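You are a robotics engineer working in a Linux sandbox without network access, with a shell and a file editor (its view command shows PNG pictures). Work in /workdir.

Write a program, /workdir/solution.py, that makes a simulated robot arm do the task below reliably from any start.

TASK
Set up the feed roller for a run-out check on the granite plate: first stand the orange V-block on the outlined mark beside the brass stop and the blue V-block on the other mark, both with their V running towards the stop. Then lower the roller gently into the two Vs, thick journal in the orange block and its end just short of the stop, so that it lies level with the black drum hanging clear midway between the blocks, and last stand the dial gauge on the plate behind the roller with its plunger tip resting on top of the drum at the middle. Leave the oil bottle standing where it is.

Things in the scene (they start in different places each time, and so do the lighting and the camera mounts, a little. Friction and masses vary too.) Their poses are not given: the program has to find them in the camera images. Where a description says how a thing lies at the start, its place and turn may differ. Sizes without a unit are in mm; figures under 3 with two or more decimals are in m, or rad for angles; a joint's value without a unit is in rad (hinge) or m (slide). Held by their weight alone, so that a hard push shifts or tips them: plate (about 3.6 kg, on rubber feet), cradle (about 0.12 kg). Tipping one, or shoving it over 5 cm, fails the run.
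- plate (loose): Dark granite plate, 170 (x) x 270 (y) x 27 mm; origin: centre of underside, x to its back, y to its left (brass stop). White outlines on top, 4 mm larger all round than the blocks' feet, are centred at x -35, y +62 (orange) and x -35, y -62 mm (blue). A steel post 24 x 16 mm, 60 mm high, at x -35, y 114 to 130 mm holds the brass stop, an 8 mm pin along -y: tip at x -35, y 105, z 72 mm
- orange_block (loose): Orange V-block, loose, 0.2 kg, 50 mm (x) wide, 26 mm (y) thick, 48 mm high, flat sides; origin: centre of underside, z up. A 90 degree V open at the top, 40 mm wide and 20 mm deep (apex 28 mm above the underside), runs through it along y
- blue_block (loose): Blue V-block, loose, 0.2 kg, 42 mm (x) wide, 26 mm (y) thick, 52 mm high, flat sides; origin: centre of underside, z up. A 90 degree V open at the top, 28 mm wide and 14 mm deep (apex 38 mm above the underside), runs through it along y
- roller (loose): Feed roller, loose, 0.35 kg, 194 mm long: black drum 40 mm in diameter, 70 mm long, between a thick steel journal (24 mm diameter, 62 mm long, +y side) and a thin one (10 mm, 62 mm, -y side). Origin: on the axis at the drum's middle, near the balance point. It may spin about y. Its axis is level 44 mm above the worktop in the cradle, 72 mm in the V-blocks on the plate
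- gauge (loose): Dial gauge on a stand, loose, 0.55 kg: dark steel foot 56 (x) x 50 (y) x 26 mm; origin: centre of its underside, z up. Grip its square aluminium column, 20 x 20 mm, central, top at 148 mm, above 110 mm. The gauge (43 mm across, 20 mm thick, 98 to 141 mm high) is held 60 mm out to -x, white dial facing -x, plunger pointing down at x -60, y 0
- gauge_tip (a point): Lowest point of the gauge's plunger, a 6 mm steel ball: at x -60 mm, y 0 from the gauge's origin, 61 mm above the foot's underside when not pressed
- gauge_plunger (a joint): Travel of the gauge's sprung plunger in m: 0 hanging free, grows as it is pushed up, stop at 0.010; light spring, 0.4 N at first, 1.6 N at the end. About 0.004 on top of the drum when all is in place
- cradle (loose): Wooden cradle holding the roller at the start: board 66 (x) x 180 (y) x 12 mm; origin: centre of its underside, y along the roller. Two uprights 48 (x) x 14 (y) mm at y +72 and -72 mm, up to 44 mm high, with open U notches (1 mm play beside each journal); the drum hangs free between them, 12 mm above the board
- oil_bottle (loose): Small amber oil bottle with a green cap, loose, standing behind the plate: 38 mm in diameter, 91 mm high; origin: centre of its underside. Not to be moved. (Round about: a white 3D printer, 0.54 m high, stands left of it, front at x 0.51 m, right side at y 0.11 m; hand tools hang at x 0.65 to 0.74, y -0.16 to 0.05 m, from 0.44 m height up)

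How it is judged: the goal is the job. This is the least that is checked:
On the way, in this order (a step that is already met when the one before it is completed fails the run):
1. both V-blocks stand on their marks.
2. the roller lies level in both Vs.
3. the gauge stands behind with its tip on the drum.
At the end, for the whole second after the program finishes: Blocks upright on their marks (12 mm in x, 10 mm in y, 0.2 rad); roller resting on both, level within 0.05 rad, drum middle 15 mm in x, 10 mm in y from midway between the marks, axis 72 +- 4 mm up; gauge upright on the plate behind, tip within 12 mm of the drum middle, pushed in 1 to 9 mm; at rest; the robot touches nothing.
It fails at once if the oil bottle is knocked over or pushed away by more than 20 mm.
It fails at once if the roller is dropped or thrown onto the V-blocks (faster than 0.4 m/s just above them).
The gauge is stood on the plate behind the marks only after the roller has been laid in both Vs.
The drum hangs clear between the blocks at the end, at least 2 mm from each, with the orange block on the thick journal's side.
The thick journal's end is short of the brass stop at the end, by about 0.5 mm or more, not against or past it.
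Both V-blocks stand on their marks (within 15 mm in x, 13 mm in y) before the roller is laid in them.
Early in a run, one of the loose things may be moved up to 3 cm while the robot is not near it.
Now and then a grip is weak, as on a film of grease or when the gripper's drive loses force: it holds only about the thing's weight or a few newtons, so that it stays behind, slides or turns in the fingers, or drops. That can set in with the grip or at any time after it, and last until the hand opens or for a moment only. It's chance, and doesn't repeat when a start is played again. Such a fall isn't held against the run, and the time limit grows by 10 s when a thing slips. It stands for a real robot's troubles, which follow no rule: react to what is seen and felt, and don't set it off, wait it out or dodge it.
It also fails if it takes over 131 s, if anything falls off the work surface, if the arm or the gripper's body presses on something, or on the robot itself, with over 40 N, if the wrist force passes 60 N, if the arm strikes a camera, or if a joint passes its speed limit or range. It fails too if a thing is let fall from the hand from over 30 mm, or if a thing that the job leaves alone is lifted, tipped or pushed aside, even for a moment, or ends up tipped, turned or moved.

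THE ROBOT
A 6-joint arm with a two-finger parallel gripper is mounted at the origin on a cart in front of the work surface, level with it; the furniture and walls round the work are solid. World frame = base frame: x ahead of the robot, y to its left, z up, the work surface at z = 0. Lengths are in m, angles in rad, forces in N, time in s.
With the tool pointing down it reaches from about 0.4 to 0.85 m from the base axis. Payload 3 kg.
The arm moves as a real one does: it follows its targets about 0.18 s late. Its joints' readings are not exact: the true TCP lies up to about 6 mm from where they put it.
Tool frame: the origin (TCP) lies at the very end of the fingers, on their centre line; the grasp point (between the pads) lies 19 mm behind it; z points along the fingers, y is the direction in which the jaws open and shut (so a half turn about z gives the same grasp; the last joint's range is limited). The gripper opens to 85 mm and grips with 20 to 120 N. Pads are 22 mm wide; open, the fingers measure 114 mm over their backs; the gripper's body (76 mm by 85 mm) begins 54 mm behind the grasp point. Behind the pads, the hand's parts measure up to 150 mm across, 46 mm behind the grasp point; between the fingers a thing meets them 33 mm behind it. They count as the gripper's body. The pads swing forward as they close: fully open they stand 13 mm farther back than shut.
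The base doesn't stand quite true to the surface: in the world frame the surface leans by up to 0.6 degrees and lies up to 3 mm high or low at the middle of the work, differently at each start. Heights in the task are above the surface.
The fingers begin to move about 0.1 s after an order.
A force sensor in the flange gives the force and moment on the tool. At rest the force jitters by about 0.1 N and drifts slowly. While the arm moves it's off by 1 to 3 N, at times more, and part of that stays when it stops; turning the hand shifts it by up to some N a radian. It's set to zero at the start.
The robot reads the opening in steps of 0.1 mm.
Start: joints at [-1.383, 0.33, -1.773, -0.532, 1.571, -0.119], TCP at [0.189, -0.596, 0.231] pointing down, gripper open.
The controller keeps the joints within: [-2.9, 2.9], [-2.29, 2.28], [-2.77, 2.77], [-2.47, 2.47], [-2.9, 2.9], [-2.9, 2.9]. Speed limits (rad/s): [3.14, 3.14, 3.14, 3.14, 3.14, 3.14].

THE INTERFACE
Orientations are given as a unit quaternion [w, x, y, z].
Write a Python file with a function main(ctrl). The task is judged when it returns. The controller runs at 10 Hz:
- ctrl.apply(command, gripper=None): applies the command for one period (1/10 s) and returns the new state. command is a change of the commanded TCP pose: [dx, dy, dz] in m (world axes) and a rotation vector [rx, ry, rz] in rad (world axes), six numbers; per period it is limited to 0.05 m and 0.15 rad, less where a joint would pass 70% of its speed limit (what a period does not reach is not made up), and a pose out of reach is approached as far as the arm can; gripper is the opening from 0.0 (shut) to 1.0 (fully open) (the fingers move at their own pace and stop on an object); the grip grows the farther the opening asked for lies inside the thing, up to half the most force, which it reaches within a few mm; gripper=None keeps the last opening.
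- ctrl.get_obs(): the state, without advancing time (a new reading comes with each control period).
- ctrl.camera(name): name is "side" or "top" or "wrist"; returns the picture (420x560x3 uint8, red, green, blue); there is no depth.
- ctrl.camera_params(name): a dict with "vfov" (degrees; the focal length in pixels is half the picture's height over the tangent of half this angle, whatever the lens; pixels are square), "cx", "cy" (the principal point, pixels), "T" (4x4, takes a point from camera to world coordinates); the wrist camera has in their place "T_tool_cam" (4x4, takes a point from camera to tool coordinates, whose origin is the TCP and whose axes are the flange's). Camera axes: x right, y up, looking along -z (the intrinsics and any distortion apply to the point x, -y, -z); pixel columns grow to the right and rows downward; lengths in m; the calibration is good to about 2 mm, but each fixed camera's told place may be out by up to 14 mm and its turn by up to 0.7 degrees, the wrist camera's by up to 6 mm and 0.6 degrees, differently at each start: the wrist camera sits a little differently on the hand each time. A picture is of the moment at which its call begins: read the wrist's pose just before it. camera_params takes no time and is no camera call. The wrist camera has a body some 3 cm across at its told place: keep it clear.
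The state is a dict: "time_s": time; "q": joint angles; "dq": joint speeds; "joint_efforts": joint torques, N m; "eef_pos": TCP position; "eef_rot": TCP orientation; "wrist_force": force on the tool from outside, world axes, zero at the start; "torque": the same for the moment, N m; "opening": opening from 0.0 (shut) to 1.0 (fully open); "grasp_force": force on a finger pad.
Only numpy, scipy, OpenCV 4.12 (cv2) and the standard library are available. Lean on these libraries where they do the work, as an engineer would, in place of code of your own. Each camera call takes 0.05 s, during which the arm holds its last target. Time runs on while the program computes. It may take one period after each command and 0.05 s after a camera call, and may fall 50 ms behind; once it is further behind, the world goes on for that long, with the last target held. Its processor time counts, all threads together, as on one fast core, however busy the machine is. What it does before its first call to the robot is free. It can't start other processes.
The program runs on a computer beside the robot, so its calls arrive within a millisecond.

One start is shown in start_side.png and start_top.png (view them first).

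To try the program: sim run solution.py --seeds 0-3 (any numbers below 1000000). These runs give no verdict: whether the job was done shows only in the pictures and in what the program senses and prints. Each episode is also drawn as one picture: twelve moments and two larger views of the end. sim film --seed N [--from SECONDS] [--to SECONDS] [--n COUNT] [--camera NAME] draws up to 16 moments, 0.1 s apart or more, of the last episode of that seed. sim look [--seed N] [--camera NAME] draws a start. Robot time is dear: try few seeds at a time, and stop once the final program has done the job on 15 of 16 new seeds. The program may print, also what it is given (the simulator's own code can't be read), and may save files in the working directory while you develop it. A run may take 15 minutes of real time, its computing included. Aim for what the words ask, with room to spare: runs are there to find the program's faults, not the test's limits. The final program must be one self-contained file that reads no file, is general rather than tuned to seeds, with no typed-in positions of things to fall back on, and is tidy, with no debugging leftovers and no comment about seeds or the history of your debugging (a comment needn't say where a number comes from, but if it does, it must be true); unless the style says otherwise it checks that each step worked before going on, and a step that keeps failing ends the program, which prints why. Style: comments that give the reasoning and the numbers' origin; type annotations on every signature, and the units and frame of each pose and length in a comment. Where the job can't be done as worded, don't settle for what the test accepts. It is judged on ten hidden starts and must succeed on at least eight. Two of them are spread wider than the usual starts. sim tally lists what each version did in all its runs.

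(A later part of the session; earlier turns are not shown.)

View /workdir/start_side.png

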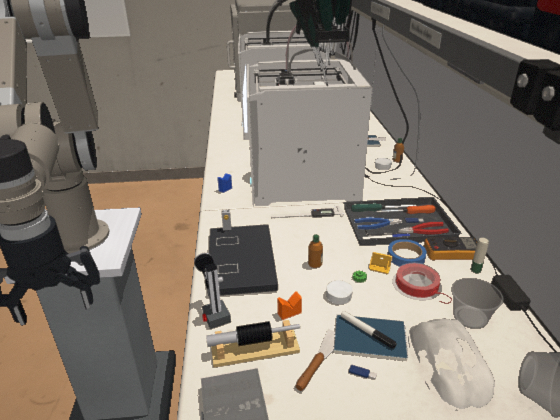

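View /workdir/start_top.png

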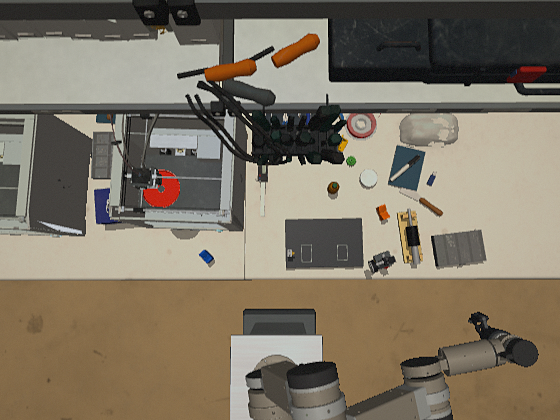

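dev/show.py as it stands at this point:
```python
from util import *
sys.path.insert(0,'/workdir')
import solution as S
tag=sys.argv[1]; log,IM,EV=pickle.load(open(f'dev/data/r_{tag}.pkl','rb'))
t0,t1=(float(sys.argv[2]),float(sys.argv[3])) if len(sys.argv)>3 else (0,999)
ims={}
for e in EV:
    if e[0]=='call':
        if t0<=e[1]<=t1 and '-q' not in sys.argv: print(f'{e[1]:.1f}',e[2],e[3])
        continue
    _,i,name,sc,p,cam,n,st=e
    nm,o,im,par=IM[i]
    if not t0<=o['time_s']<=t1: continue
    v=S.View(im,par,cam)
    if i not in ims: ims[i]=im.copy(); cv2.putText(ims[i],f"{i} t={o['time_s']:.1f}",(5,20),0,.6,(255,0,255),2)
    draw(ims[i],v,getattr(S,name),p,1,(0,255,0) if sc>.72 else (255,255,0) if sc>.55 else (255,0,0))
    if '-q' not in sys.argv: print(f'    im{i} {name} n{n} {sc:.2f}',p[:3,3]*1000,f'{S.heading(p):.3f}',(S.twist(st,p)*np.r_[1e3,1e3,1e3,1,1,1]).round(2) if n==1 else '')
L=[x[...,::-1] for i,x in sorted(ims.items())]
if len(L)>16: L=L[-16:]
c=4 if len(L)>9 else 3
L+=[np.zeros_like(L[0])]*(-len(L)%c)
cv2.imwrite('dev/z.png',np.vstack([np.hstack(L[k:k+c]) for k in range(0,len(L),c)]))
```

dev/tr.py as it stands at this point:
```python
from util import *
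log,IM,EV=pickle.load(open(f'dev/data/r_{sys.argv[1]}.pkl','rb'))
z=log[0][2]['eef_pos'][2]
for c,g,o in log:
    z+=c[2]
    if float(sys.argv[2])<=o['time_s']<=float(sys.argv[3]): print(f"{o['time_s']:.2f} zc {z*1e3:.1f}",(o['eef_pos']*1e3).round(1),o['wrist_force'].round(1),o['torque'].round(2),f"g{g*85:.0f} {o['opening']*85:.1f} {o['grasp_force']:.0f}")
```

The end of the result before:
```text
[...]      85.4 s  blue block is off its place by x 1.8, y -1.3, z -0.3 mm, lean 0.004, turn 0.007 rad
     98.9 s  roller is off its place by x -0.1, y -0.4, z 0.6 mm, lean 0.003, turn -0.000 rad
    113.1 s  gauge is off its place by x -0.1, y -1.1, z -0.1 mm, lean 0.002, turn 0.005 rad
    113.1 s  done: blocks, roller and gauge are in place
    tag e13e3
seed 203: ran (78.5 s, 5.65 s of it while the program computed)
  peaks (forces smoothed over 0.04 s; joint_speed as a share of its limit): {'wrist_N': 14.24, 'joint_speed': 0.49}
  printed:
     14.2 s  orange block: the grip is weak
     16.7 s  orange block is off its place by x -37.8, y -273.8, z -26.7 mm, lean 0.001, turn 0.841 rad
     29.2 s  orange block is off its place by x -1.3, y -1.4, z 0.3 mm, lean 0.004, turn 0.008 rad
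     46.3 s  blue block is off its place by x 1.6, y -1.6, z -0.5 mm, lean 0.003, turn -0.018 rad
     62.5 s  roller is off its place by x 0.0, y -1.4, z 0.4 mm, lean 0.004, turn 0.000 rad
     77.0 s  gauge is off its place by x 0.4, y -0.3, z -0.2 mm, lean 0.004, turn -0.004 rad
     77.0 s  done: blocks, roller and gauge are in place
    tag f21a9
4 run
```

```bash
cd /workdir; python3 dev/scan.py e13e3; python3 dev/show.py e13e3 22 45 -q | head -80; python3 dev/tr.py e13e3 22 32
```

```bash
cd /workdir; cat dev/part2.py
```

```text
e13e3 pads 0.76 F@74.0=7(pick,g2) F@74.4=11(pick,g62) F@91.0=9(pick,g60) F@104.5=10(measure_held,g62)
22.08 zc 200.0 [403.6 294.4 200.1] [-0.2 -0.6 -0.2] [ 0.03 -0.    0.01] g85 85.0 0
22.18 zc 200.0 [404.  295.1 200.3] [-0.4  0.3 -0.2] [ 0.02 -0.02 -0.01] g85 85.0 0
22.28 zc 200.0 [404.2 295.4 200.4] [-0.4 -0.  -0.2] [ 0.02 -0.01  0.  ] g85 85.0 0
22.91 zc 200.0 [404.4 295.7 200.6] [-0.  -0.2 -0.2] [ 0.01 -0.   -0.  ] g58 85.0 0
23.01 zc 200.0 [404.5 295.7 200.6] [-0.1 -0.1 -0.3] [ 0.01 -0.01  0.  ] g58 72.8 0
23.11 zc 200.0 [404.4 295.7 200.6] [-0.5  0.1 -0.1] [ 0.02 -0.01 -0.  ] g58 59.1 0
23.21 zc 200.0 [404.5 295.7 200.6] [-0.4  0.2 -0.3] [ 0.01 -0.01 -0.  ] g58 58.0 0
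23.36 zc 197.4 [404.5 295.8 200.7] [-0.8 -0.1 -1. ] [ 0.01  0.01 -0.  ] g58 58.0 0
23.46 zc 189.6 [405.8 296.5 202.2] [0.5 0.5 1.1] [ 0.05 -0.06  0.  ] g58 58.0 0
23.56 zc 176.6 [402.2 293.8 196.3] [-0.8  1.   0.7] [0.03 0.01 0.  ] g58 58.0 0
23.66 zc 158.4 [397.7 286.5 185.9] [0.5 0.8 1. ] [ 0.04 -0.01 -0.01] g58 58.0 0
23.76 zc 145.4 [392.1 275.9 172. ] [ 0.1  0.5 -0.9] [ 0.01 -0.   -0.  ] g58 58.0 0
23.86 zc 137.6 [386.4 265.3 158.4] [-0.3  0.4  1. ] [-0.    0.01 -0.  ] g58 58.0 0
23.96 zc 135.0 [381.8 257.  148.1] [ 0.1  0.4 -0.3] [-0.02  0.01 -0.  ] g58 58.0 0
24.06 zc 132.4 [379.1 251.9 141.8] [-0.1  1.3  0.2] [ 0.    0.02 -0.  ] g58 58.0 0
24.16 zc 124.6 [378.7 248.6 136.7] [0.5 0.3 0.8] [-0.    0.02 -0.  ] g58 58.0 0
24.26 zc 111.6 [381.6 246.4 130.1] [-0.8  0.5  1.3] [ 0.01  0.   -0.01] g58 58.0 0
24.36 zc 93.4 [386.  244.5 118.9] [-0.7  1.2  1.5] [ 0.02  0.   -0.01] g58 58.0 0
24.46 zc 80.5 [392.4 242.6 103.6] [-0.8  0.4 -0.4] [ 0.  0. -0.] g58 58.0 0
24.56 zc 72.7 [400.9 241.6  90.2] [ 0.4  1.4 -0.6] [ 0.   -0.02 -0.01] g58 58.0 0
24.66 zc 70.1 [407.4 240.8  79.7] [-0.2 -0.3 -0.1] [ 0.   -0.02 -0.01] g58 58.0 0
24.76 zc 68.0 [411.5 240.3  73.2] [ 0.1 -0.1 -0.5] [ 0.01 -0.   -0.02] g58 58.0 0
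24.86 zc 61.9 [414.7 240.2  69.6] [-0.6 -0.6 -0. ] [ 0.01 -0.01 -0.01] g58 58.0 0
24.96 zc 59.9 [416.5 240.2  65.8] [-1.   0.3  0.4] [ 0.01 -0.01 -0.  ] g58 58.0 0
25.06 zc 57.0 [417.4 240.1  62.4] [-0.2  0.3  0.1] [ 0.01 -0.01 -0.  ] g58 58.0 0
25.16 zc 50.7 [417.9 240.1  59.2] [ 0.3  0.  -0.4] [-0. -0. -0.] g58 58.0 0
25.26 zc 44.4 [418.2 240.1  54.7] [-1.   0.7  0.4] [ 0.   -0.   -0.01] g58 58.0 0
25.36 zc 38.0 [418.4 240.1  49.1] [-0.6  0.2  0.6] [ 0. -0. -0.] g58 58.0 0
25.46 zc 31.7 [418.5 240.1  43. ] [-1.5  0.5  0.5] [ 0. -0. -0.] g58 58.0 0
25.56 zc 25.4 [418.5 240.1  36.8] [0.1 0.7 0.3] [ 0. -0. -0.] g58 58.0 0
25.66 zc 19.1 [418.6 240.1  30.5] [ 0.2 -0.1 -0.3] [ 0. -0. -0.] g58 58.0 0
25.76 zc 12.7 [418.6 240.1  24.2] [0.5 0.1 0.4] [ 0.01 -0.    0.  ] g58 58.0 0
25.86 zc 9.9 [418.6 240.1  18.2] [ 0.5  0.8 -0.1] [ 0.01 -0.   -0.  ] g58 58.0 0
25.96 zc 9.9 [418.5 240.1  13.9] [0.2 0.1 0.1] [ 0.  0. -0.] g58 58.0 0
26.06 zc 9.9 [418.5 240.1  11.8] [-0.3 -0.4 -0.1] [ 0.01 -0.   -0.  ] g58 58.0 0
26.16 zc 9.9 [418.5 240.1  10.9] [-0.  -0.   0.3] [ 0.01 -0.    0.  ] g58 58.0 0
26.26 zc 9.9 [418.5 240.1  10.7] [ 0.3 -0.2  0.3] [ 0.   -0.    0.01] g58 58.0 0
26.36 zc 9.9 [418.5 240.1  10.6] [0.2 0.1 0.4] [ 0.01 -0.    0.  ] g0 58.0 0
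26.46 zc 9.9 [418.5 240.1  10.5] [0.5 0.1 0.3] [ 0.01 -0.    0.01] g0 44.9 0
26.56 zc 9.9 [418.8 240.2  10.7] [ 0.4 -0.1 -0.9] [ 0.02 -0.08 -0.  ] g0 41.2 61
26.66 zc 9.9 [418.8 240.2  10.7] [ 0.3  0.1 -0.4] [ 0.01 -0.09 -0.  ] g0 41.2 61
26.76 zc 11.5 [418.8 240.2  10.7] [ 0.3  0.2 -0.4] [ 0.02 -0.09  0.  ] g0 41.2 61
26.86 zc 15.9 [418.8 240.2  10.7] [ 0.1  0.  -0.5] [ 0.02 -0.1   0.  ] g0 41.2 61
26.96 zc 20.3 [419.  240.3  12.8] [-0.   0.9 -3. ] [ 0.    0.01 -0.01] g0 41.2 61
27.06 zc 21.9 [419.8 240.6  17.1] [-0.2  0.8 -2.8] [ 0.02 -0.01 -0.  ] g0 41.2 61
27.16 zc 21.9 [420.6 240.9  20.7] [-0.1  0.4 -2.5] [ 0.02 -0.02 -0.01] g0 41.2 61
27.26 zc 21.9 [420.8 241.   22.5] [ 0.3  0.  -2.4] [ 0.01 -0.02 -0.  ] g0 41.2 61
27.36 zc 21.9 [419.8 240.6  22.6] [ 0.1  0.8 -2.8] [ 0.01 -0.   -0.  ] g0 41.2 61
27.46 zc 21.9 [419.3 240.4  22.6] [ 0.4  0.2 -2.6] [ 0.02 -0.01 -0.01] g0 41.2 61
27.68 zc 21.9 [418.8 240.2  22.5] [ 0.1  0.6 -3. ] [ 0.02 -0.01  0.  ] g0 41.2 61
27.91 zc 21.4 [418.6 240.1  22.5] [-0.1  0.4 -2.9] [ 0.02 -0.01 -0.  ] g0 41.2 61
28.01 zc 20.9 [418.6 240.1  22.5] [ 0.1  0.2 -3.1] [ 0.02 -0.01 -0.  ] g0 41.2 61
28.11 zc 20.4 [418.6 240.1  22.5] [ 0.2  0.6 -2.9] [ 0.02 -0.01 -0.01] g0 41.2 61
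28.21 zc 19.9 [418.6 240.1  22.5] [-0.2  0.5 -3.2] [ 0.02 -0.01  0.  ] g0 41.2 61
28.31 zc 19.4 [418.3 240.   22. ] [ 0.2  0.3 -2.5] [ 0.03 -0.03 -0.01] g0 41.2 61
28.41 zc 18.9 [418.3 240.   21.2] [ 0.3  0.8 -2.7] [ 0.02 -0.02 -0.  ] g0 41.2 61
28.51 zc 18.4 [418.2 239.9  20.2] [-0.6 -0.1 -2.7] [ 0.01 -0.01 -0.  ] g0 41.2 61
28.61 zc 17.9 [418.  239.9  19.3] [ 0.2  0.4 -2.7] [ 0.01 -0.01 -0.01] g0 41.2 61
28.71 zc 17.4 [417.9 239.8  18.6] [ 0.1  0.2 -2.2] [ 0.01 -0.    0.01] g0 41.2 61
28.81 zc 16.9 [417.8 239.8  18. ] [ 0.1  0.3 -2.2] [ 0.01 -0.   -0.  ] g0 41.2 61
28.91 zc 16.4 [417.7 239.8  17.4] [ 0.2  0.3 -2.3] [ 0.01 -0.    0.  ] g0 41.2 61
29.01 zc 15.9 [417.6 239.7  16.9] [ 0.2  0.3 -2.4] [ 0.01 -0.01 -0.  ] g0 41.2 61
29.11 zc 15.9 [417.5 239.7  16.4] [-0.   0.1 -2.4] [ 0.01 -0.   -0.  ] g0 41.2 61
29.21 zc 15.9 [417.4 239.7  16.1] [ 0.   0.3 -2.3] [ 0.01 -0.01 -0.01] g0 41.2 61
29.31 zc 15.9 [417.4 239.7  16. ] [ 0.3  0.3 -2.2] [ 0.01 -0.01 -0.  ] g58 41.2 61
29.41 zc 15.9 [417.5 240.   16.1] [-0.   0.4  0.2] [ 0.01  0.01 -0.01] g58 54.4 0
29.51 zc 15.9 [417.5 240.   16.1] [0.  0.4 0.1] [ 0.01 -0.   -0.01] g58 58.0 0
29.61 zc 19.7 [417.5 240.   16.1] [-0.1  0.2  0.1] [ 0.   -0.   -0.01] g58 58.0 0
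29.71 zc 31.3 [418.  240.2  17.8] [-0.6  1.  -0.5] [ 0.03 -0.03 -0.01] g58 58.0 0
29.81 zc 50.5 [418.7 240.4  25.5] [-0.6  0.3 -1.5] [ 0.01 -0.01 -0.  ] g58 58.0 0
29.91 zc 62.0 [420.1 241.   38.9] [ 0.6 -0.7 -0.4] [ 0.02 -0.02 -0.01] g58 58.0 0
30.01 zc 65.9 [420.5 241.1  51.6] [-0.2 -0.4  0.5] [ 0.02 -0.02 -0.  ] g58 58.0 0
30.11 zc 69.6 [420.3 241.   60. ] [-0.2  0.6 -0.4] [ 0.02 -0.02 -0.  ] g58 58.0 0
30.21 zc 80.9 [419.6 240.8  66.3] [ 0.4  0.9 -0.9] [ 0.02 -0.01 -0.01] g58 58.0 0
30.31 zc 99.7 [418.2 240.3  74.5] [-0.2  0.6 -1. ] [-0.01  0.05  0.  ] g58 58.0 0
30.41 zc 126.1 [418.3 240.3  88.6] [-0.7  0.9  0.1] [ 0.02 -0.01 -0.  ] g58 58.0 0
30.51 zc 159.8 [419.  240.5 109.4] [ 0.3  1.  -1.7] [ 0.02 -0.01 -0.  ] g58 58.0 0
30.61 zc 186.1 [419.9 240.9 136.1] [-0.1  0.4 -0.5] [ 0.02 -0.02 -0.  ] g58 58.0 0
30.71 zc 205.0 [420.2 241.  163. ] [ 0.5 -1.4 -0.1] [ 0.03 -0.01 -0.  ] g58 58.0 0
30.81 zc 216.2 [420.  240.9 185.8] [-0.3  1.4 -0.4] [ 0.02 -0.01 -0.  ] g58 58.0 0
30.91 zc 220.0 [419.4 240.7 202.2] [-0.4 -0.   0.7] [ 0.02 -0.01 -0.  ] g58 58.0 0
31.01 zc 220.0 [418.7 240.4 211.9] [ 0.4  0.6 -0.4] [ 0.02 -0.02  0.  ] g58 58.0 0
31.11 zc 220.0 [416.8 239.7 216.7] [ 0.4  0.2 -1.4] [ 0.03 -0.01  0.  ] g58 58.0 0
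31.21 zc 220.0 [415.1 239.1 222.4] [ 1.6 -0.   0.5] [ 0.01 -0.07 -0.  ] g58 58.0 0
31.31 zc 220.0 [407.9 238.7 222.8] [ 0.2 -0.3  0.2] [0.01 0.01 0.  ] g58 58.0 0
31.41 zc 220.0 [401.5 239.1 222.1] [-0.3  0.4  0.4] [0.01 0.02 0.01] g58 58.0 0
31.51 zc 220.0 [398.1 239.6 221.6] [-0.1  0.4 -0.2] [0.02 0.01 0.01] g58 58.0 0
31.61 zc 220.0 [396.5 240.3 221.2] [0.1 0.2 0.1] [ 0.01 -0.    0.  ] g58 58.0 0
31.71 zc 220.0 [395.1 242.5 221.1] [ 0.4 -0.9 -0.5] [-0.01 -0.02  0.  ] g58 58.0 0
31.81 zc 220.0 [393.5 248.7 220. ] [-1.5 -0.8 -1. ] [-0.04  0.02  0.  ] g58 58.0 0
31.91 zc 220.0 [395.2 261.2 220.2] [-0.3 -0.4 -1.2] [-0.   -0.01 -0.  ] g58 58.0 0
```

```text


# ---------------------------------------------------------------- the arm

class Setback(Exception):
    """A step went wrong in a way that another try may cure."""


class NoGrasp(Setback):
    """No grasp suits both the thing's present pose and its goal."""


class GiveUp(Exception):
    """The job can't be finished."""


PERIOD = 0.1
FULL_OPENING = 85  # mm
LOST_GAP = 6  # mm: fingers closed this far past a thing's width no longer hold it
DOWN = turn(x=np.pi)  # the tool pointing down, its x along the world's
CAMERA_AXES = np.diag([1.0, -1.0, -1.0, 1.0])  # from the told camera axes to View's
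# Link lengths, m, fitted to the arm's own joint and TCP readings.
SHOULDER, UPPER_ARM, FOREARM, SIDE_OFFSET, WRIST_LINK, TOOL_LINK = 0.2755, 0.3619, 0.3148, 0.0742, 0.232, 0.2269
# The arm's last link and the fourth joint's housing (thickness from pictures), from the fifth joint, z outwards.
LINK_POINTS = np.vstack([part.face_samples(25 * MM)[:, :3] for part in (
    rod(2, (0, 0, 0), [(-190, 40), (-40, 40)], sides=12), rod(1, (0, 0, -232), [(-150, 55), (55, 55)], sides=12))])
JOINT_RANGE = np.array([2.9, 2.28, 2.77, 2.47, 2.9, 2.9])

# A "station" is a tool pose as six numbers: TCP x, y, z (m, world), the tool's lean from
# straight down (rotation vector x, y in the turned frame) and its turn about the vertical.
# The turn is not wrapped, so a straight line between stations never winds the last joint up.


def station_pose(station: Array) -> Array:
    """The tool pose of a station."""
    return shift(*station[:3]) @ turn(z=station[5]) @ turn(*station[3:5]) @ DOWN


def pose_station(pose: Array) -> Array:
    """The station of a tool pose, its turn within the last joint's range if possible."""
    upright = pose @ DOWN
    yaw = np.arctan2(upright[1, 0] - upright[0, 1], upright[0, 0] + upright[1, 1])
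    lean = twist(np.eye(4), turn(z=-yaw) @ upright)[3:5]
    station = np.r_[pose[:3, 3], lean, yaw]
    joints = joints_at(station)
    if joints is not None:
        station[5] += 2 * np.pi * np.round(joints[5] / (2 * np.pi))
    return station


def drawn_back(station: Array, distance: float) -> Array:
    """The station moved back along the fingers, m."""
    return np.r_[station[:3] - distance * station_pose(station)[:3, 2], station[3:]]


def at_height(station: Array, height: float) -> Array:
    """The station at another world height, m."""
    return np.r_[station[:2], height, station[3:]]


def joints_at(station: Array) -> Array | None:
    """Joint angles (elbow up) for a station, or None if it is out of reach."""
    pose = station_pose(station)
    wrist = pose[:3, 3] - TOOL_LINK * pose[:3, 2]
    base = np.arctan2(wrist[1], wrist[0]) - np.arcsin(SIDE_OFFSET / max(np.hypot(*wrist[:2]), SIDE_OFFSET))
    plane = turn(z=-base)[:3, :3]
    wrist, axes = plane @ wrist, plane @ pose[:3, :3]
    pitch = np.arctan2(-axes[2, 2], axes[0, 2])
    out, up = wrist[0] - WRIST_LINK * np.sin(pitch), wrist[2] - WRIST_LINK * np.cos(pitch) - SHOULDER
    cosine = (out ** 2 + up ** 2 - UPPER_ARM ** 2 - FOREARM ** 2) / (2 * UPPER_ARM * FOREARM)
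    if abs(cosine) > 1 or out < 0:
        return None
    bend = np.arccos(cosine)
    lift = np.arctan2(out, up) - np.arctan2(FOREARM * np.sin(bend), UPPER_ARM + FOREARM * cosine)
    link = np.array([np.sin(pitch), 0, np.cos(pitch)]) @ axes
    spin = np.arctan2(-link[1], link[0])
    spin += 2 * np.pi * np.round((base - station[5] - spin) / (2 * np.pi))
    return np.array([base, lift, -bend, pitch - lift - bend, np.pi / 2 + np.arcsin(axes[1, 2]), spin])


def robot_points(station: Array, body: Array) -> Array:
    """World points over the robot at a station: `body` (m, tool frame) and the last link of the arm."""
    pose, joints = station_pose(station), joints_at(station)
    if joints is None:
        return moved(pose, body)
    link = shift(*pose[:3, 3] - TOOL_LINK * pose[:3, 2]) @ turn(z=joints[0]) @ turn(y=joints[1] - joints[2] + joints[3])
    return np.vstack([moved(pose, body), moved(link, LINK_POINTS)])


def joint_room(station: Array) -> float:
    """The least distance of any joint from its limit at a station, rad; negative if unreachable."""
    joints = joints_at(station)
    return -1.0 if joints is None else float((JOINT_RANGE - np.abs(joints)).min())


def travel_time(start: Array, end: Array, speed: float) -> tuple[float, float]:
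    """Cruise and ramp times, s, between stations at a speed (m/s); the whole takes their sum."""
    length, angle = np.linalg.norm((end - start)[:3]), np.linalg.norm((end - start)[3:])
    cruise = max(length / speed, angle / 1.35)  # the controller allows 1.5 rad/s
    push = max(length / 0.8, angle / 3.5)  # accelerations of 0.8 m/s^2 and 3.5 rad/s^2
    cruise = max(cruise, np.sqrt(push), PERIOD)
    return cruise, max(push / cruise, PERIOD)


class Arm:
    """Motion, gripping and pictures; keeps track of the commanded station."""

    def __init__(self, ctrl: Any) -> None:
        self.ctrl = ctrl
        self.state = ctrl.get_obs()
        self.station = pose_station(self.pose)
        self.opening_order = float(FULL_OPENING)  # mm
        self.held_width: float | None = None  # mm, while a thing should be in the hand
        self.mount = ctrl.camera_params("wrist")["T_tool_cam"] @ CAMERA_AXES  # camera pose, tool frame

    @property
    def pose(self) -> Array:
        """The measured tool pose."""
        pose = shift(*self.state["eef_pos"])
        pose[:3, :3] = Rotation.from_quat(self.state["eef_rot"], scalar_first=True).as_matrix()
        return pose

    @property
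    def opening(self) -> float:
        """The measured opening, mm."""
        return FULL_OPENING * float(np.clip(self.state["opening"], 0, 1))

    @property
    def grip_is_weak(self) -> bool:
        """Whether the pads press with much less than the 60 N of a sound grip."""
        return self.state["grasp_force"] < 50

    @property
    def force(self) -> Array:
        """The measured wrist force, N, world axes."""
        return np.array(self.state["wrist_force"])

    def step(self, station: Array) -> None:
        """One period towards a station; notices a thing leaving the hand."""
        change = twist(station_pose(self.station), station_pose(station))
        self.state = self.ctrl.apply(change, self.opening_order / FULL_OPENING)
        self.station = station.copy()
        if self.held_width is not None and self.opening < self.held_width - LOST_GAP:
            raise Setback("it slipped out of the fingers")

    def settle(self) -> None:
        """Wait until the arm has caught up with its target and stands still."""
        for _ in range(12):
            self.step(self.station)
            if np.abs(self.state["dq"]).max() < 0.012:
                break

    def move(self, goal: Array, speed: float = 0.35, force_limit: float = 18.0, wary: bool = False) -> bool:
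        """Straight to a station at up to `speed` (m/s); backs off if the force changes by the limit (N).

        If wary, it halts when the grip weakens. Tells whether it went all the way."""
        start, resting = self.station.copy(), self.force
        if np.abs(goal - start).max() < 1e-4:
            return True
        cruise, rise = travel_time(start, goal, speed)
        # A period that asks more than 2.2 rad/s of a joint is cut short, and the rest would be lost.
        joints = [q for q in map(joints_at, np.linspace(start, goal, 9)) if q is not None]
        cruise = max(cruise, 8 * np.abs(np.diff(joints, axis=0)).max(initial=0) / 1.8)
        count = int(np.ceil((cruise + rise) / PERIOD))
        phase = (np.arange(count) + 0.5) / count * (cruise + rise)
        pace = np.minimum(np.minimum(phase, cruise + rise - phase), rise)
        trail = [self.state["eef_pos"]] * 2
        for share in np.cumsum(pace) / pace.sum():
            self.step(start + share * (goal - start))
            trail.append(self.state["eef_pos"])
            if np.linalg.norm(self.force - resting) > force_limit:
                self.retreat(trail[-3])
                raise Setback("the hand ran into something")
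            if wary and self.grip_is_weak:
                return False
        return True

    def retreat(self, place: Array) -> None:
        """Take the target back to a world place (m) as fast as one period's limit of 50 mm allows."""
        while (distance := np.linalg.norm(place - self.station[:3])) > 0.1 * MM:
            self.step(self.station + np.r_[(place - self.station[:3]) * min(1, 0.045 / distance), 0, 0, 0])
        self.settle()

    def lower_to_touch(self, goal: Array, sure: bool = True) -> None:
        """Sink to a station, and if need be a little past it, until the load is borne from below.

        If it is not sure where the load hangs, it goes slowly all the way."""
        overtravel = 6 * MM  # covers the error of a height measured by camera
        resting = self.force[2]
        while self.station[2] > goal[2] - overtravel:
            # The arm is stiff (some 25 N per mm) and runs on after a touch, hence 5 mm/s at the end.
            pace = np.clip(0.22 * (self.station[2] - goal[2] - 3 * MM), 0.5 * MM, 8 * MM if sure else MM)
            self.step(self.station - np.r_[pace * UP, 0, 0, 0])
            if self.force[2] - resting > 3.5:  # above the 1 to 3 N that motion alone shows
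                self.step(at_height(self.station, self.state["eef_pos"][2] + 0.3 * MM))
                if self.force[2] - resting > 1.5:
                    return
        self.settle()

    def set_opening(self, opening: float) -> None:
        """Order an opening (mm) and wait until the fingers have stopped."""
        self.opening_order = opening
        self.step(self.station)
        for _ in range(12):
            before = self.opening
            self.step(self.station)
            if abs(self.opening - before) < 0.3 or abs(self.opening - opening) < 0.5:
                break

    def wrist_view(self) -> View:
        """A wrist picture with the fingers masked out."""
        self.state = self.ctrl.get_obs()
        view = View(self.ctrl.camera("wrist"), self.ctrl.camera_params("wrist"), self.pose @ self.mount)
        view.mask_out(hand_parts(round(self.opening)), self.pose)
        return view

    def fixed_view(self, name: str) -> View:
        """A picture from the top or the side camera."""
        params = self.ctrl.camera_params(name)
        return View(self.ctrl.camera(name), params, params["T"] @ CAMERA_AXES)

    def calibrate_mount(self) -> None:
        """Correct the wrist camera's told place (up to 6 mm out) by where it sees the open pads."""
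        view = View(self.ctrl.camera("wrist"), self.ctrl.camera_params("wrist"), self.mount)
        span = (-9 * MM, 9 * MM)
        score, pads = search(view, PADS, [shift(z=z * MM) for z in (-5, 0, 5)], grid(span, span, MM), MM,
                             np.diag([4 * MM] * 3 + [0.003, 0.003, 0.006]))
        if score > 0.45:
            self.mount = np.linalg.inv(pads) @ self.mount
        else:
            print("the pads were not recognised; the wrist camera's told place is used")


# ---------------------------------------------------------------- the things

# From the task, m: heights above the bench, and how far out the gauge holds its tip.
PLATE_TOP, CRADLE_HEIGHT, AXIS_HEIGHT, GAUGE_REACH = 0.027, 0.044, 0.072, 0.060

FINGER_PLAY = 8  # mm beside each open finger: about three times the error of a measured place


@dataclass(frozen=True)
class Grasp:
    """A way to hold a thing."""
    tool: Array  # tool pose in the thing's frame, with the pads flat on it
    skew: float  # rad about the thing's z by which the hand comes in askew
    width: float  # mm between the pads
    cost: float  # how much less it is liked than the best, in seconds of travel

    @property
    def opening(self) -> int:
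        """Opening on the way in and out, mm."""
        return round(self.width) + 2 * FINGER_PLAY

    @property
    def entry(self) -> Array:
        """Tool pose in the thing's frame before the fingers close."""
        return turn(z=self.skew) @ self.tool


def grasp(point: Sequence[float], yaw: float, width: float, cost: float,
          pitch: float = 0.0, roll: float = 0.0, back: float = 0.0, skew: float = 0.0) -> Grasp:
    """Grasp from above about a point (mm, thing's frame), turned by yaw, leaning by pitch about
    the jaws' axis or by roll across it (rad), and drawn back along the fingers (mm).

    A skew (rad) brings the hand in askew, which bridges the gap in the last joint's range."""
    tool = shift(*np.multiply(point, MM)) @ turn(z=yaw) @ turn(roll, pitch) @ DOWN @ shift(z=(19 - back) * MM)
    return Grasp(tool, skew, width, cost + 4 * (abs(pitch) + abs(roll)) + 0.1 * back + 20 * abs(skew))


def block_grasps(width: float) -> list[Grasp]:
    """Across the thickness or the width (mm); the steep ones serve to right a fallen block."""
    ways = [*product((0, 0.2, -0.2, 0.4, -0.4), (0, 7), (0, 0.25, -0.25)),
            *product((0.55, -0.55, 0.8, -0.8, 1.0, -1.0), (0, 9, 16), (0,))]
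    return [grasp((0, 0, 31), quarter * np.pi / 2, (26, width)[quarter % 2], 0.5 * (quarter % 2), pitch, 0, back, skew)
            for quarter in range(4) for pitch, back, skew in ways]


def roller_grasps() -> list[Grasp]:
    """Across the drum at the balance point, leaning if a neighbour is in the way."""
    leans = [(0, 0, 3), (0, 0, 9), (0.3, 0, 5), (-0.3, 0, 5), (0, 0.25, 5), (0, -0.25, 5), (0, 0.5, 10), (0, -0.5, 10)]
    return [grasp((0, 0, 0), side * np.pi / 2, 40, 0, *lean) for side in (-1, 1) for lean in leans]


def gauge_grasps() -> list[Grasp]:
    """On the column above 110 mm, by choice with the dial beside the fingers, not behind one."""
    ways = [*product((0, 0.2, -0.2, 0.4, -0.4), (0,), (0, 0.25, -0.25)),
            *product((0.55, -0.55, 0.8, -0.8, 1.0, -1.0), (0, 9), (0,))]
    return [grasp((0, 0, 133), quarter * np.pi / 2, 20, 1.0 * (quarter % 2), pitch, 0, back, skew)
            for quarter in range(4) for pitch, back, skew in ways]


def lying(shape: Shape, x: float = 0.0, y: float = 0.0) -> Array:
    """The shape tipped by a rotation vector (rad) and laid on z = 0, centred over the origin."""
    corners = moved(turn(x, y), shape.corners)
    middle = (corners.min(0) + corners.max(0)) / 2
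    return shift(-middle[0], -middle[1], -corners[:, 2].min()) @ turn(x, y)


@dataclass(eq=False)
class Thing:
    """A loose thing and what is known of it."""
    name: str
    shape: Shape
    key: tuple[str, Array]  # a colour, and a point (m, own frame) that shows it from any side
    yaws: Array  # the turns worth trying when its turn is unknown
    rests: list[Array]  # how it can rest on a surface at z = 0; the first is how it starts
    grasps: Sequence[Grasp] = ()
    pose: Array | None = None
    seen_close: bool = False  # whether the pose comes from the wrist camera


def middle(thing: Thing) -> Array:
    """The centre of a thing's bounding box, m, world."""
    corners = moved(thing.pose, thing.shape.corners)
< truncated lines 316-816 >
...over(thing, self.arm.fixed_view(name), (BENCH_EDGE, 0.70), WORK_Y, close=False)
                       for name in ("top", "side")):
                break
        raise Setback(f"the {thing.name} can't be found")

    def measure_held(self, thing: Thing, hold: Grasp) -> None:
        """Stand still and see how the thing sits in the hand, as it may have slid or turned."""
        self.arm.settle()
        view, tool = self.arm.wrist_view(), self.arm.pose
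        x, y, z = tool[:3, :3].T
        expected = tool @ self.held
        pivot = moved(tool, -0.019 * UP)  # the grasp point
        # Between the pads it can only slide in their plane and swing about the jaws' axis;
        # gripped askew, it may also be anywhere between jammed on its edges and square.
        spins = np.linspace(-1, 1, 7) * hold.skew if hold.skew else [0.0]
        freedom = np.array([np.r_[4 * MM * x, 0, 0, 0], np.r_[3 * MM * z, 0, 0, 0], np.r_[0.5 * MM * y, 0, 0, 0],
                            np.r_[0, 0, 0, expected[:3, 2] * (0.05 if hold.skew else 0.005)],
                            0.05 * np.r_[np.cross(y, expected[:3, 3] - pivot), y]])
        starts = [expected @ turn(z=spin) for spin in spins]
        slides = grid((-3 * MM, 3 * MM), (-3 * MM, 3 * MM), 1.5 * MM)[:, :2] @ np.array([x, z])
        score, pose = search(view, thing.shape, starts, slides, 1.5 * MM, freedom)
        if abs(twist(expected, pose)[3:] @ y) < 0.04:  # within the noise: it has not swung
            score, pose = search(view, thing.shape, starts, slides, 1.5 * MM, freedom[:-1])
        slides = grid((-0.021, 0.021), (-0.006, 0.03), 3 * MM)[:, :2] @ np.array([x, z])
        starts = [shift(*pivot) @ turn(*swing * y) @ shift(*-pivot) @ expected for swing in np.linspace(-0.8, 0.8, 21)]
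        wide = search(view, thing.shape, starts, slides, 3 * MM, freedom)
        if wide[0] > max(score + 0.04, FAIR_MATCH):
            score, pose = wide
        self.held_seen = score > FAIR_MATCH
        thing.pose = pose if self.held_seen else expected
        self.held = np.linalg.inv(tool) @ thing.pose
        view.mask_out(thing.shape.parts, thing.pose)
        self.scene.update(view, skip=thing)

    # ---- where things belong

    def goals(self, thing: Thing) -> list[Array]:
        """The equally good final poses of a thing, from the latest measurements."""
        scene = self.scene
        if thing is scene.roller:
            # In line with the two Vs and midway between them, but never nearer than 6 mm to the stop.
            orange, blue = (scene.in_plate(block.pose)[:3, 3] for block in (scene.orange, scene.blue))
            x, y, _ = (orange + blue) / 2
            skew = np.arctan2(blue[0] - orange[0], orange[1] - blue[1])
            return [scene.plate.pose @ shift(x, min(y, 2 * MM), AXIS_HEIGHT) @ turn(z=skew)]
        if thing is scene.gauge:
            x, y, _ = scene.in_plate(scene.roller.pose)[:3, 3]
            return [scene.plate.pose @ shift(x + GAUGE_REACH, y, PLATE_TOP)]
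        spot = scene.plate.pose @ shift(-0.035, 0.062 if thing is scene.orange else -0.062, PLATE_TOP)
        return [spot, spot @ turn(z=np.pi)]

    def error(self, thing: Thing) -> Array:
        """How far a thing is from its goal: x, y, z (m, plate axes), lean and turn (rad)."""
        pose = self.scene.in_plate(thing.pose)
        goal = max(map(self.scene.in_plate, self.goals(thing)), key=lambda goal: goal[:3, 1] @ pose[:3, 1])
        point = np.array([-GAUGE_REACH, 0, 0]) if thing is self.scene.gauge else np.zeros(3)
        lean = abs(np.arcsin(pose[2, 1])) if thing is self.scene.roller else np.arccos(min(pose[2, 2], 1))
        return np.r_[moved(pose, point) - moved(goal, point), lean, heading(np.linalg.inv(goal) @ pose)]

    def in_place(self, thing: Thing, slack: float = 1.0) -> bool:
        """Whether a thing is within about half the task's tolerances, times `slack`."""
        height = 6 * MM  # a flat foot's height needs no close check
        if thing is self.scene.roller:
            height = 2.5 * MM
            # At y = 8 mm its end meets the stop; at -10 mm it is too far from the middle.
            if not -8 * MM < self.scene.in_plate(thing.pose)[1, 3] < 5.5 * MM:
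                return False
        return bool((np.abs(self.error(thing)) < slack * np.array([5 * MM, 4.5 * MM, height, 0.03, 0.09])).all())

    # ---- handling

    def size_up(self, thing: Thing, goals: Goals) -> None:
        """Measure a thing with the hand turned as for its likely grasp, which cancels most of the camera's error."""
        likely = next(ranked_grasps(self.scene, thing, goals(), self.arm.station), None)
        self.locate(thing, pose_station(thing.pose @ likely[0].entry)[5] if likely else None)

    def plan(self, thing: Thing, goals: Goals) -> tuple[Grasp, Callable[[], Array]]:
        """A grasp for a thing, and a function that gives the pose to take it to."""
        try:
            hold, index = choose_grasp(self.scene, thing, goals(), self.arm.station)
            return hold, lambda: goals()[index]
        except NoGrasp:
            if thing is self.scene.roller:  # it could roll away on the bench
                raise
        self.report(f"{thing.name}: no single grasp will do, so it is put down on the way")
        stages = staging_poses(self.scene, thing)
        hold, index = choose_grasp(self.scene, thing, stages, self.arm.station)
        return hold, lambda: stages[index]

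    def pick(self, thing: Thing, hold: Grasp) -> None:
        """Grip a thing, and check that it is between the pads."""
        arm = self.arm
        arm.set_opening(hold.opening)
        station = pose_station(thing.pose @ hold.entry)
        ready = drawn_back(station, APPROACH)
        self.travel(ready, ready[2])
        try:
            arm.move(station, 0.07, 10.0)
        except Setback:  # something unseen is in the way: next time, close the jaws in another direction
            thing.grasps = [replace(other, cost=other.cost + 8) if abs(other.tool[:3, 1] @ hold.tool[:3, 1]) > 0.99
                            else other for other in thing.grasps]
            raise
        arm.settle()
        arm.set_opening(0)
        if not -4 < arm.opening - hold.width < (8 if hold.skew else 4):
            raise Setback(f"the fingers closed to {arm.opening:.0f} mm instead of {hold.width:.0f} mm")
        arm.held_width, self.held = hold.width, np.linalg.inv(hold.tool)

    def lift(self, thing: Thing, hold: Grasp) -> None:
        """Lift a gripped thing a little, and check that it has come along."""
        arm = self.arm
        arm.move(at_height(arm.station, arm.station[2] + 0.012), 0.06)
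        self.measure_held(thing, hold)
        slip = twist(np.eye(4), self.held @ hold.tool)
        if arm.grip_is_weak or np.linalg.norm(slip[:3]) > 7 * MM or abs(slip[4]) > 0.15:
            raise Setback("the grip is weak")

    def carry(self, thing: Thing, hold: Grasp, source: Array, destination: Callable[[], Array]) -> None:
        """Bring the held thing from its source pose to above its destination, minding the grip."""
        arm, wary, arrived = self.arm, True, False
        while not arrived:
            goal = pose_station(destination() @ np.linalg.inv(self.held))
            route = carrying_route(self.scene, thing, self.held, hold.width, arm.station, goal)
            arrived = all(arm.move(corner, 0.25, wary=wary) for corner in route)
            self.measure_held(thing, hold)  # if it has slid, the next route allows for that
            if arm.grip_is_weak and not arrived:
                if self.gap_below(thing, source)[1]:
                    raise Setback("the grip is weak")
                wary = False  # there is nowhere safer to go than on

    def gap_below(self, thing: Thing, source: Array) -> tuple[float, bool]:
        """How far (m) the held thing can sink, and whether it would then stand safely."""
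        points, origin = (moved(pose, thing.shape.edges[:, :3]) for pose in (thing.pose, source))
        if np.linalg.norm((points - origin).mean(0)[:2]) < 0.01:
            return points[:, 2].min() - origin[:, 2].min(), True
        heights = HeightMap(self.scene, thing)
        hand = moved(self.arm.pose, hand_points(FULL_OPENING))
        gap = -heights.lift_needed(np.vstack([points, hand])[None], np.zeros(1, int))
        cells = heights.cells(points)
        ground = heights.layers[:2, cells[:, 0], cells[:, 1]]
        flat = np.ptp(ground) < MM and abs(points[:, 2].min() - gap - ground.min()) < 2 * MM
        in_strip = BENCH_EDGE + 0.01 < points[:, 0].min() and points[:, 0].max() < CLUTTER_X
        return gap, flat and in_strip and thing is not self.scene.roller and thing.pose[2, 2] > 0.98

    def set_down(self, thing: Thing, hold: Grasp, destination: Array) -> None:
        """Line the held thing up over its destination pose and lower it until it rests."""
        arm = self.arm
        goal = pose_station(destination @ np.linalg.inv(self.held))
        if station_cost(self.scene, goal, hold.opening, thing) == np.inf:
            raise Setback("there is no room to set it down")
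        arm.move(at_height(goal, max(arm.station[2], goal[2] + 0.01)), 0.1)
        arm.settle()
        arm.lower_to_touch(goal, self.held_seen)

    def transfer(self, thing: Thing, goals: Goals) -> None:
        """Take a thing to one of its goal poses; after a setback it is put down where it is."""
        arm = self.arm
        hold, destination = self.plan(thing, goals)
        self.pick(thing, hold)
        source = thing.pose
        try:
            self.lift(thing, hold)
            self.carry(thing, hold, source, destination)
            self.set_down(thing, hold, destination())
        except Setback:
            thing.pose = arm.pose @ self.held
            if arm.opening > hold.width - LOST_GAP:
                self.measure_held(thing, hold)
                gap = max(self.gap_below(thing, source)[0], 0)
                arm.lower_to_touch(at_height(arm.station, arm.station[2] - gap), self.held_seen)
            raise
        thing.pose = destination()

    def let_go(self) -> None:
        """Open the fingers a little, if they are closed, and draw them back."""
        arm = self.arm
        width, arm.held_width = max(arm.opening, arm.held_width or 0), None
        if arm.opening_order == 0:
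            arm.set_opening(min(width + 2 * FINGER_PLAY, FULL_OPENING))
        arm.move(drawn_back(arm.station, APPROACH), 0.2)

    def put(self, thing: Thing, goals: Goals) -> None:
        """One try at moving a thing, ending with a look at where it really is."""
        try:
            self.transfer(thing, goals)
        except Setback as setback:
            self.report(f"{thing.name}: {setback}")
            if self.arm.opening_order < FULL_OPENING:
                self.let_go()
            self.search_for(thing)
            return
        self.let_go()
        target = middle(thing)
        if thing is not self.scene.gauge and self.scene.on_plate(thing):
            target = (target + moved(self.scene.plate.pose, np.array([-0.02, 0, PLATE_TOP]))) / 2  # both marks in view
        if thing not in self.look_at(target)[1]:
            self.search_for(thing)

    def next_move(self) -> tuple[Thing, Goals] | None:
        """The thing to move next and its goals, or None when the job is done."""
        scene = self.scene
        # Short of time, or once a later thing is set up, only a real fault is worth another try.
        hurried = self.arm.state["time_s"] > TIME_LIMIT - 35
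        wrong = [thing for thing, later in ((scene.orange, scene.roller), (scene.blue, scene.roller),
                                            (scene.roller, scene.gauge), (scene.gauge, None))
                 if not self.in_place(thing, 1.6 if hurried or (later and self.in_place(later, 1.6)) else 1.0)]
        if not wrong:
            return None
        # After a mishap, later things are first taken off the plate, to keep the task's order.
        if wrong[0] is not scene.gauge and scene.on_plate(scene.gauge):
            aside = staging_poses(scene, scene.gauge)
            return scene.gauge, lambda: aside
        if wrong[0] in (scene.orange, scene.blue) and scene.on_plate(scene.roller):
            return scene.roller, lambda: [scene.cradle.pose @ shift(z=CRADLE_HEIGHT)]
        thing = scene.blue if scene.blue in wrong and scene.on_plate(scene.blue) else wrong[0]
        return thing, lambda: self.goals(thing)

    def attempt(self, thing: Thing, goals: Goals) -> None:
        """One try at a thing, or at a neighbour that has to make way for it first."""
        self.size_up(thing, goals)
        if blocker := find_blocker(self.scene, thing, goals(), self.arm.station):
            self.report(f"the {blocker.name} has to make way for the {thing.name}")
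            aside = poses_aside(self.scene, blocker, thing)
            self.size_up(blocker, lambda: aside)
            self.put(blocker, lambda: aside)
            return
        self.put(thing, goals)
        x, y, z, lean, skew = self.error(thing)
        self.report(f"{thing.name} is off its place by x {x / MM:.1f}, y {y / MM:.1f}, z {z / MM:.1f} mm, "
                    f"lean {lean:.3f}, turn {skew:.3f} rad")

    def find_things(self) -> None:
        """Calibrate the wrist camera, find everything roughly and the plate exactly."""
        arm, scene = self.arm, self.scene
        arm.calibrate_mount()
        scene.survey([arm.fixed_view("top"), arm.fixed_view("side")])
        rough = scene.plate.pose
        with suppress(Setback):  # the roller lies on the way, but is measured again before it is gripped
            self.look_at(middle(scene.roller))
        if not any(scene.plate in self.look_at(middle(scene.plate), yaw)[1] for yaw in (0.0, -np.pi / 2)):
            raise GiveUp("the wrist camera can't find the plate")
        # What the fixed cameras got wrong about the plate, they got wrong about the rest too.
        for thing in scene.things:
            if thing.pose is not None and not thing.seen_close:
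                thing.pose = shift(*(scene.plate.pose - rough)[:3, 3]) @ thing.pose

    def run(self) -> None:
        """Find the things, then move whichever is next until all are in place."""
        self.find_things()
        tries = dict.fromkeys(self.scene.things, 0)
        while move := self.next_move():
            thing, goals = move
            tries[thing] += 1
            if tries[thing] > TRIES:
                raise GiveUp(f"the {thing.name} is not in place after {TRIES} tries")
            try:
                self.attempt(thing, goals)
            except Setback as setback:
                self.report(f"{thing.name}: {setback}")
        self.report("done: blocks, roller and gauge are in place")


def main(ctrl: Any) -> None:
    """Do the job, or print why not."""
    scene = Scene()
    try:
        Job(ctrl, scene).run()
    except (GiveUp, Setback) as failure:
        print(f"stopped: {failure}")
```

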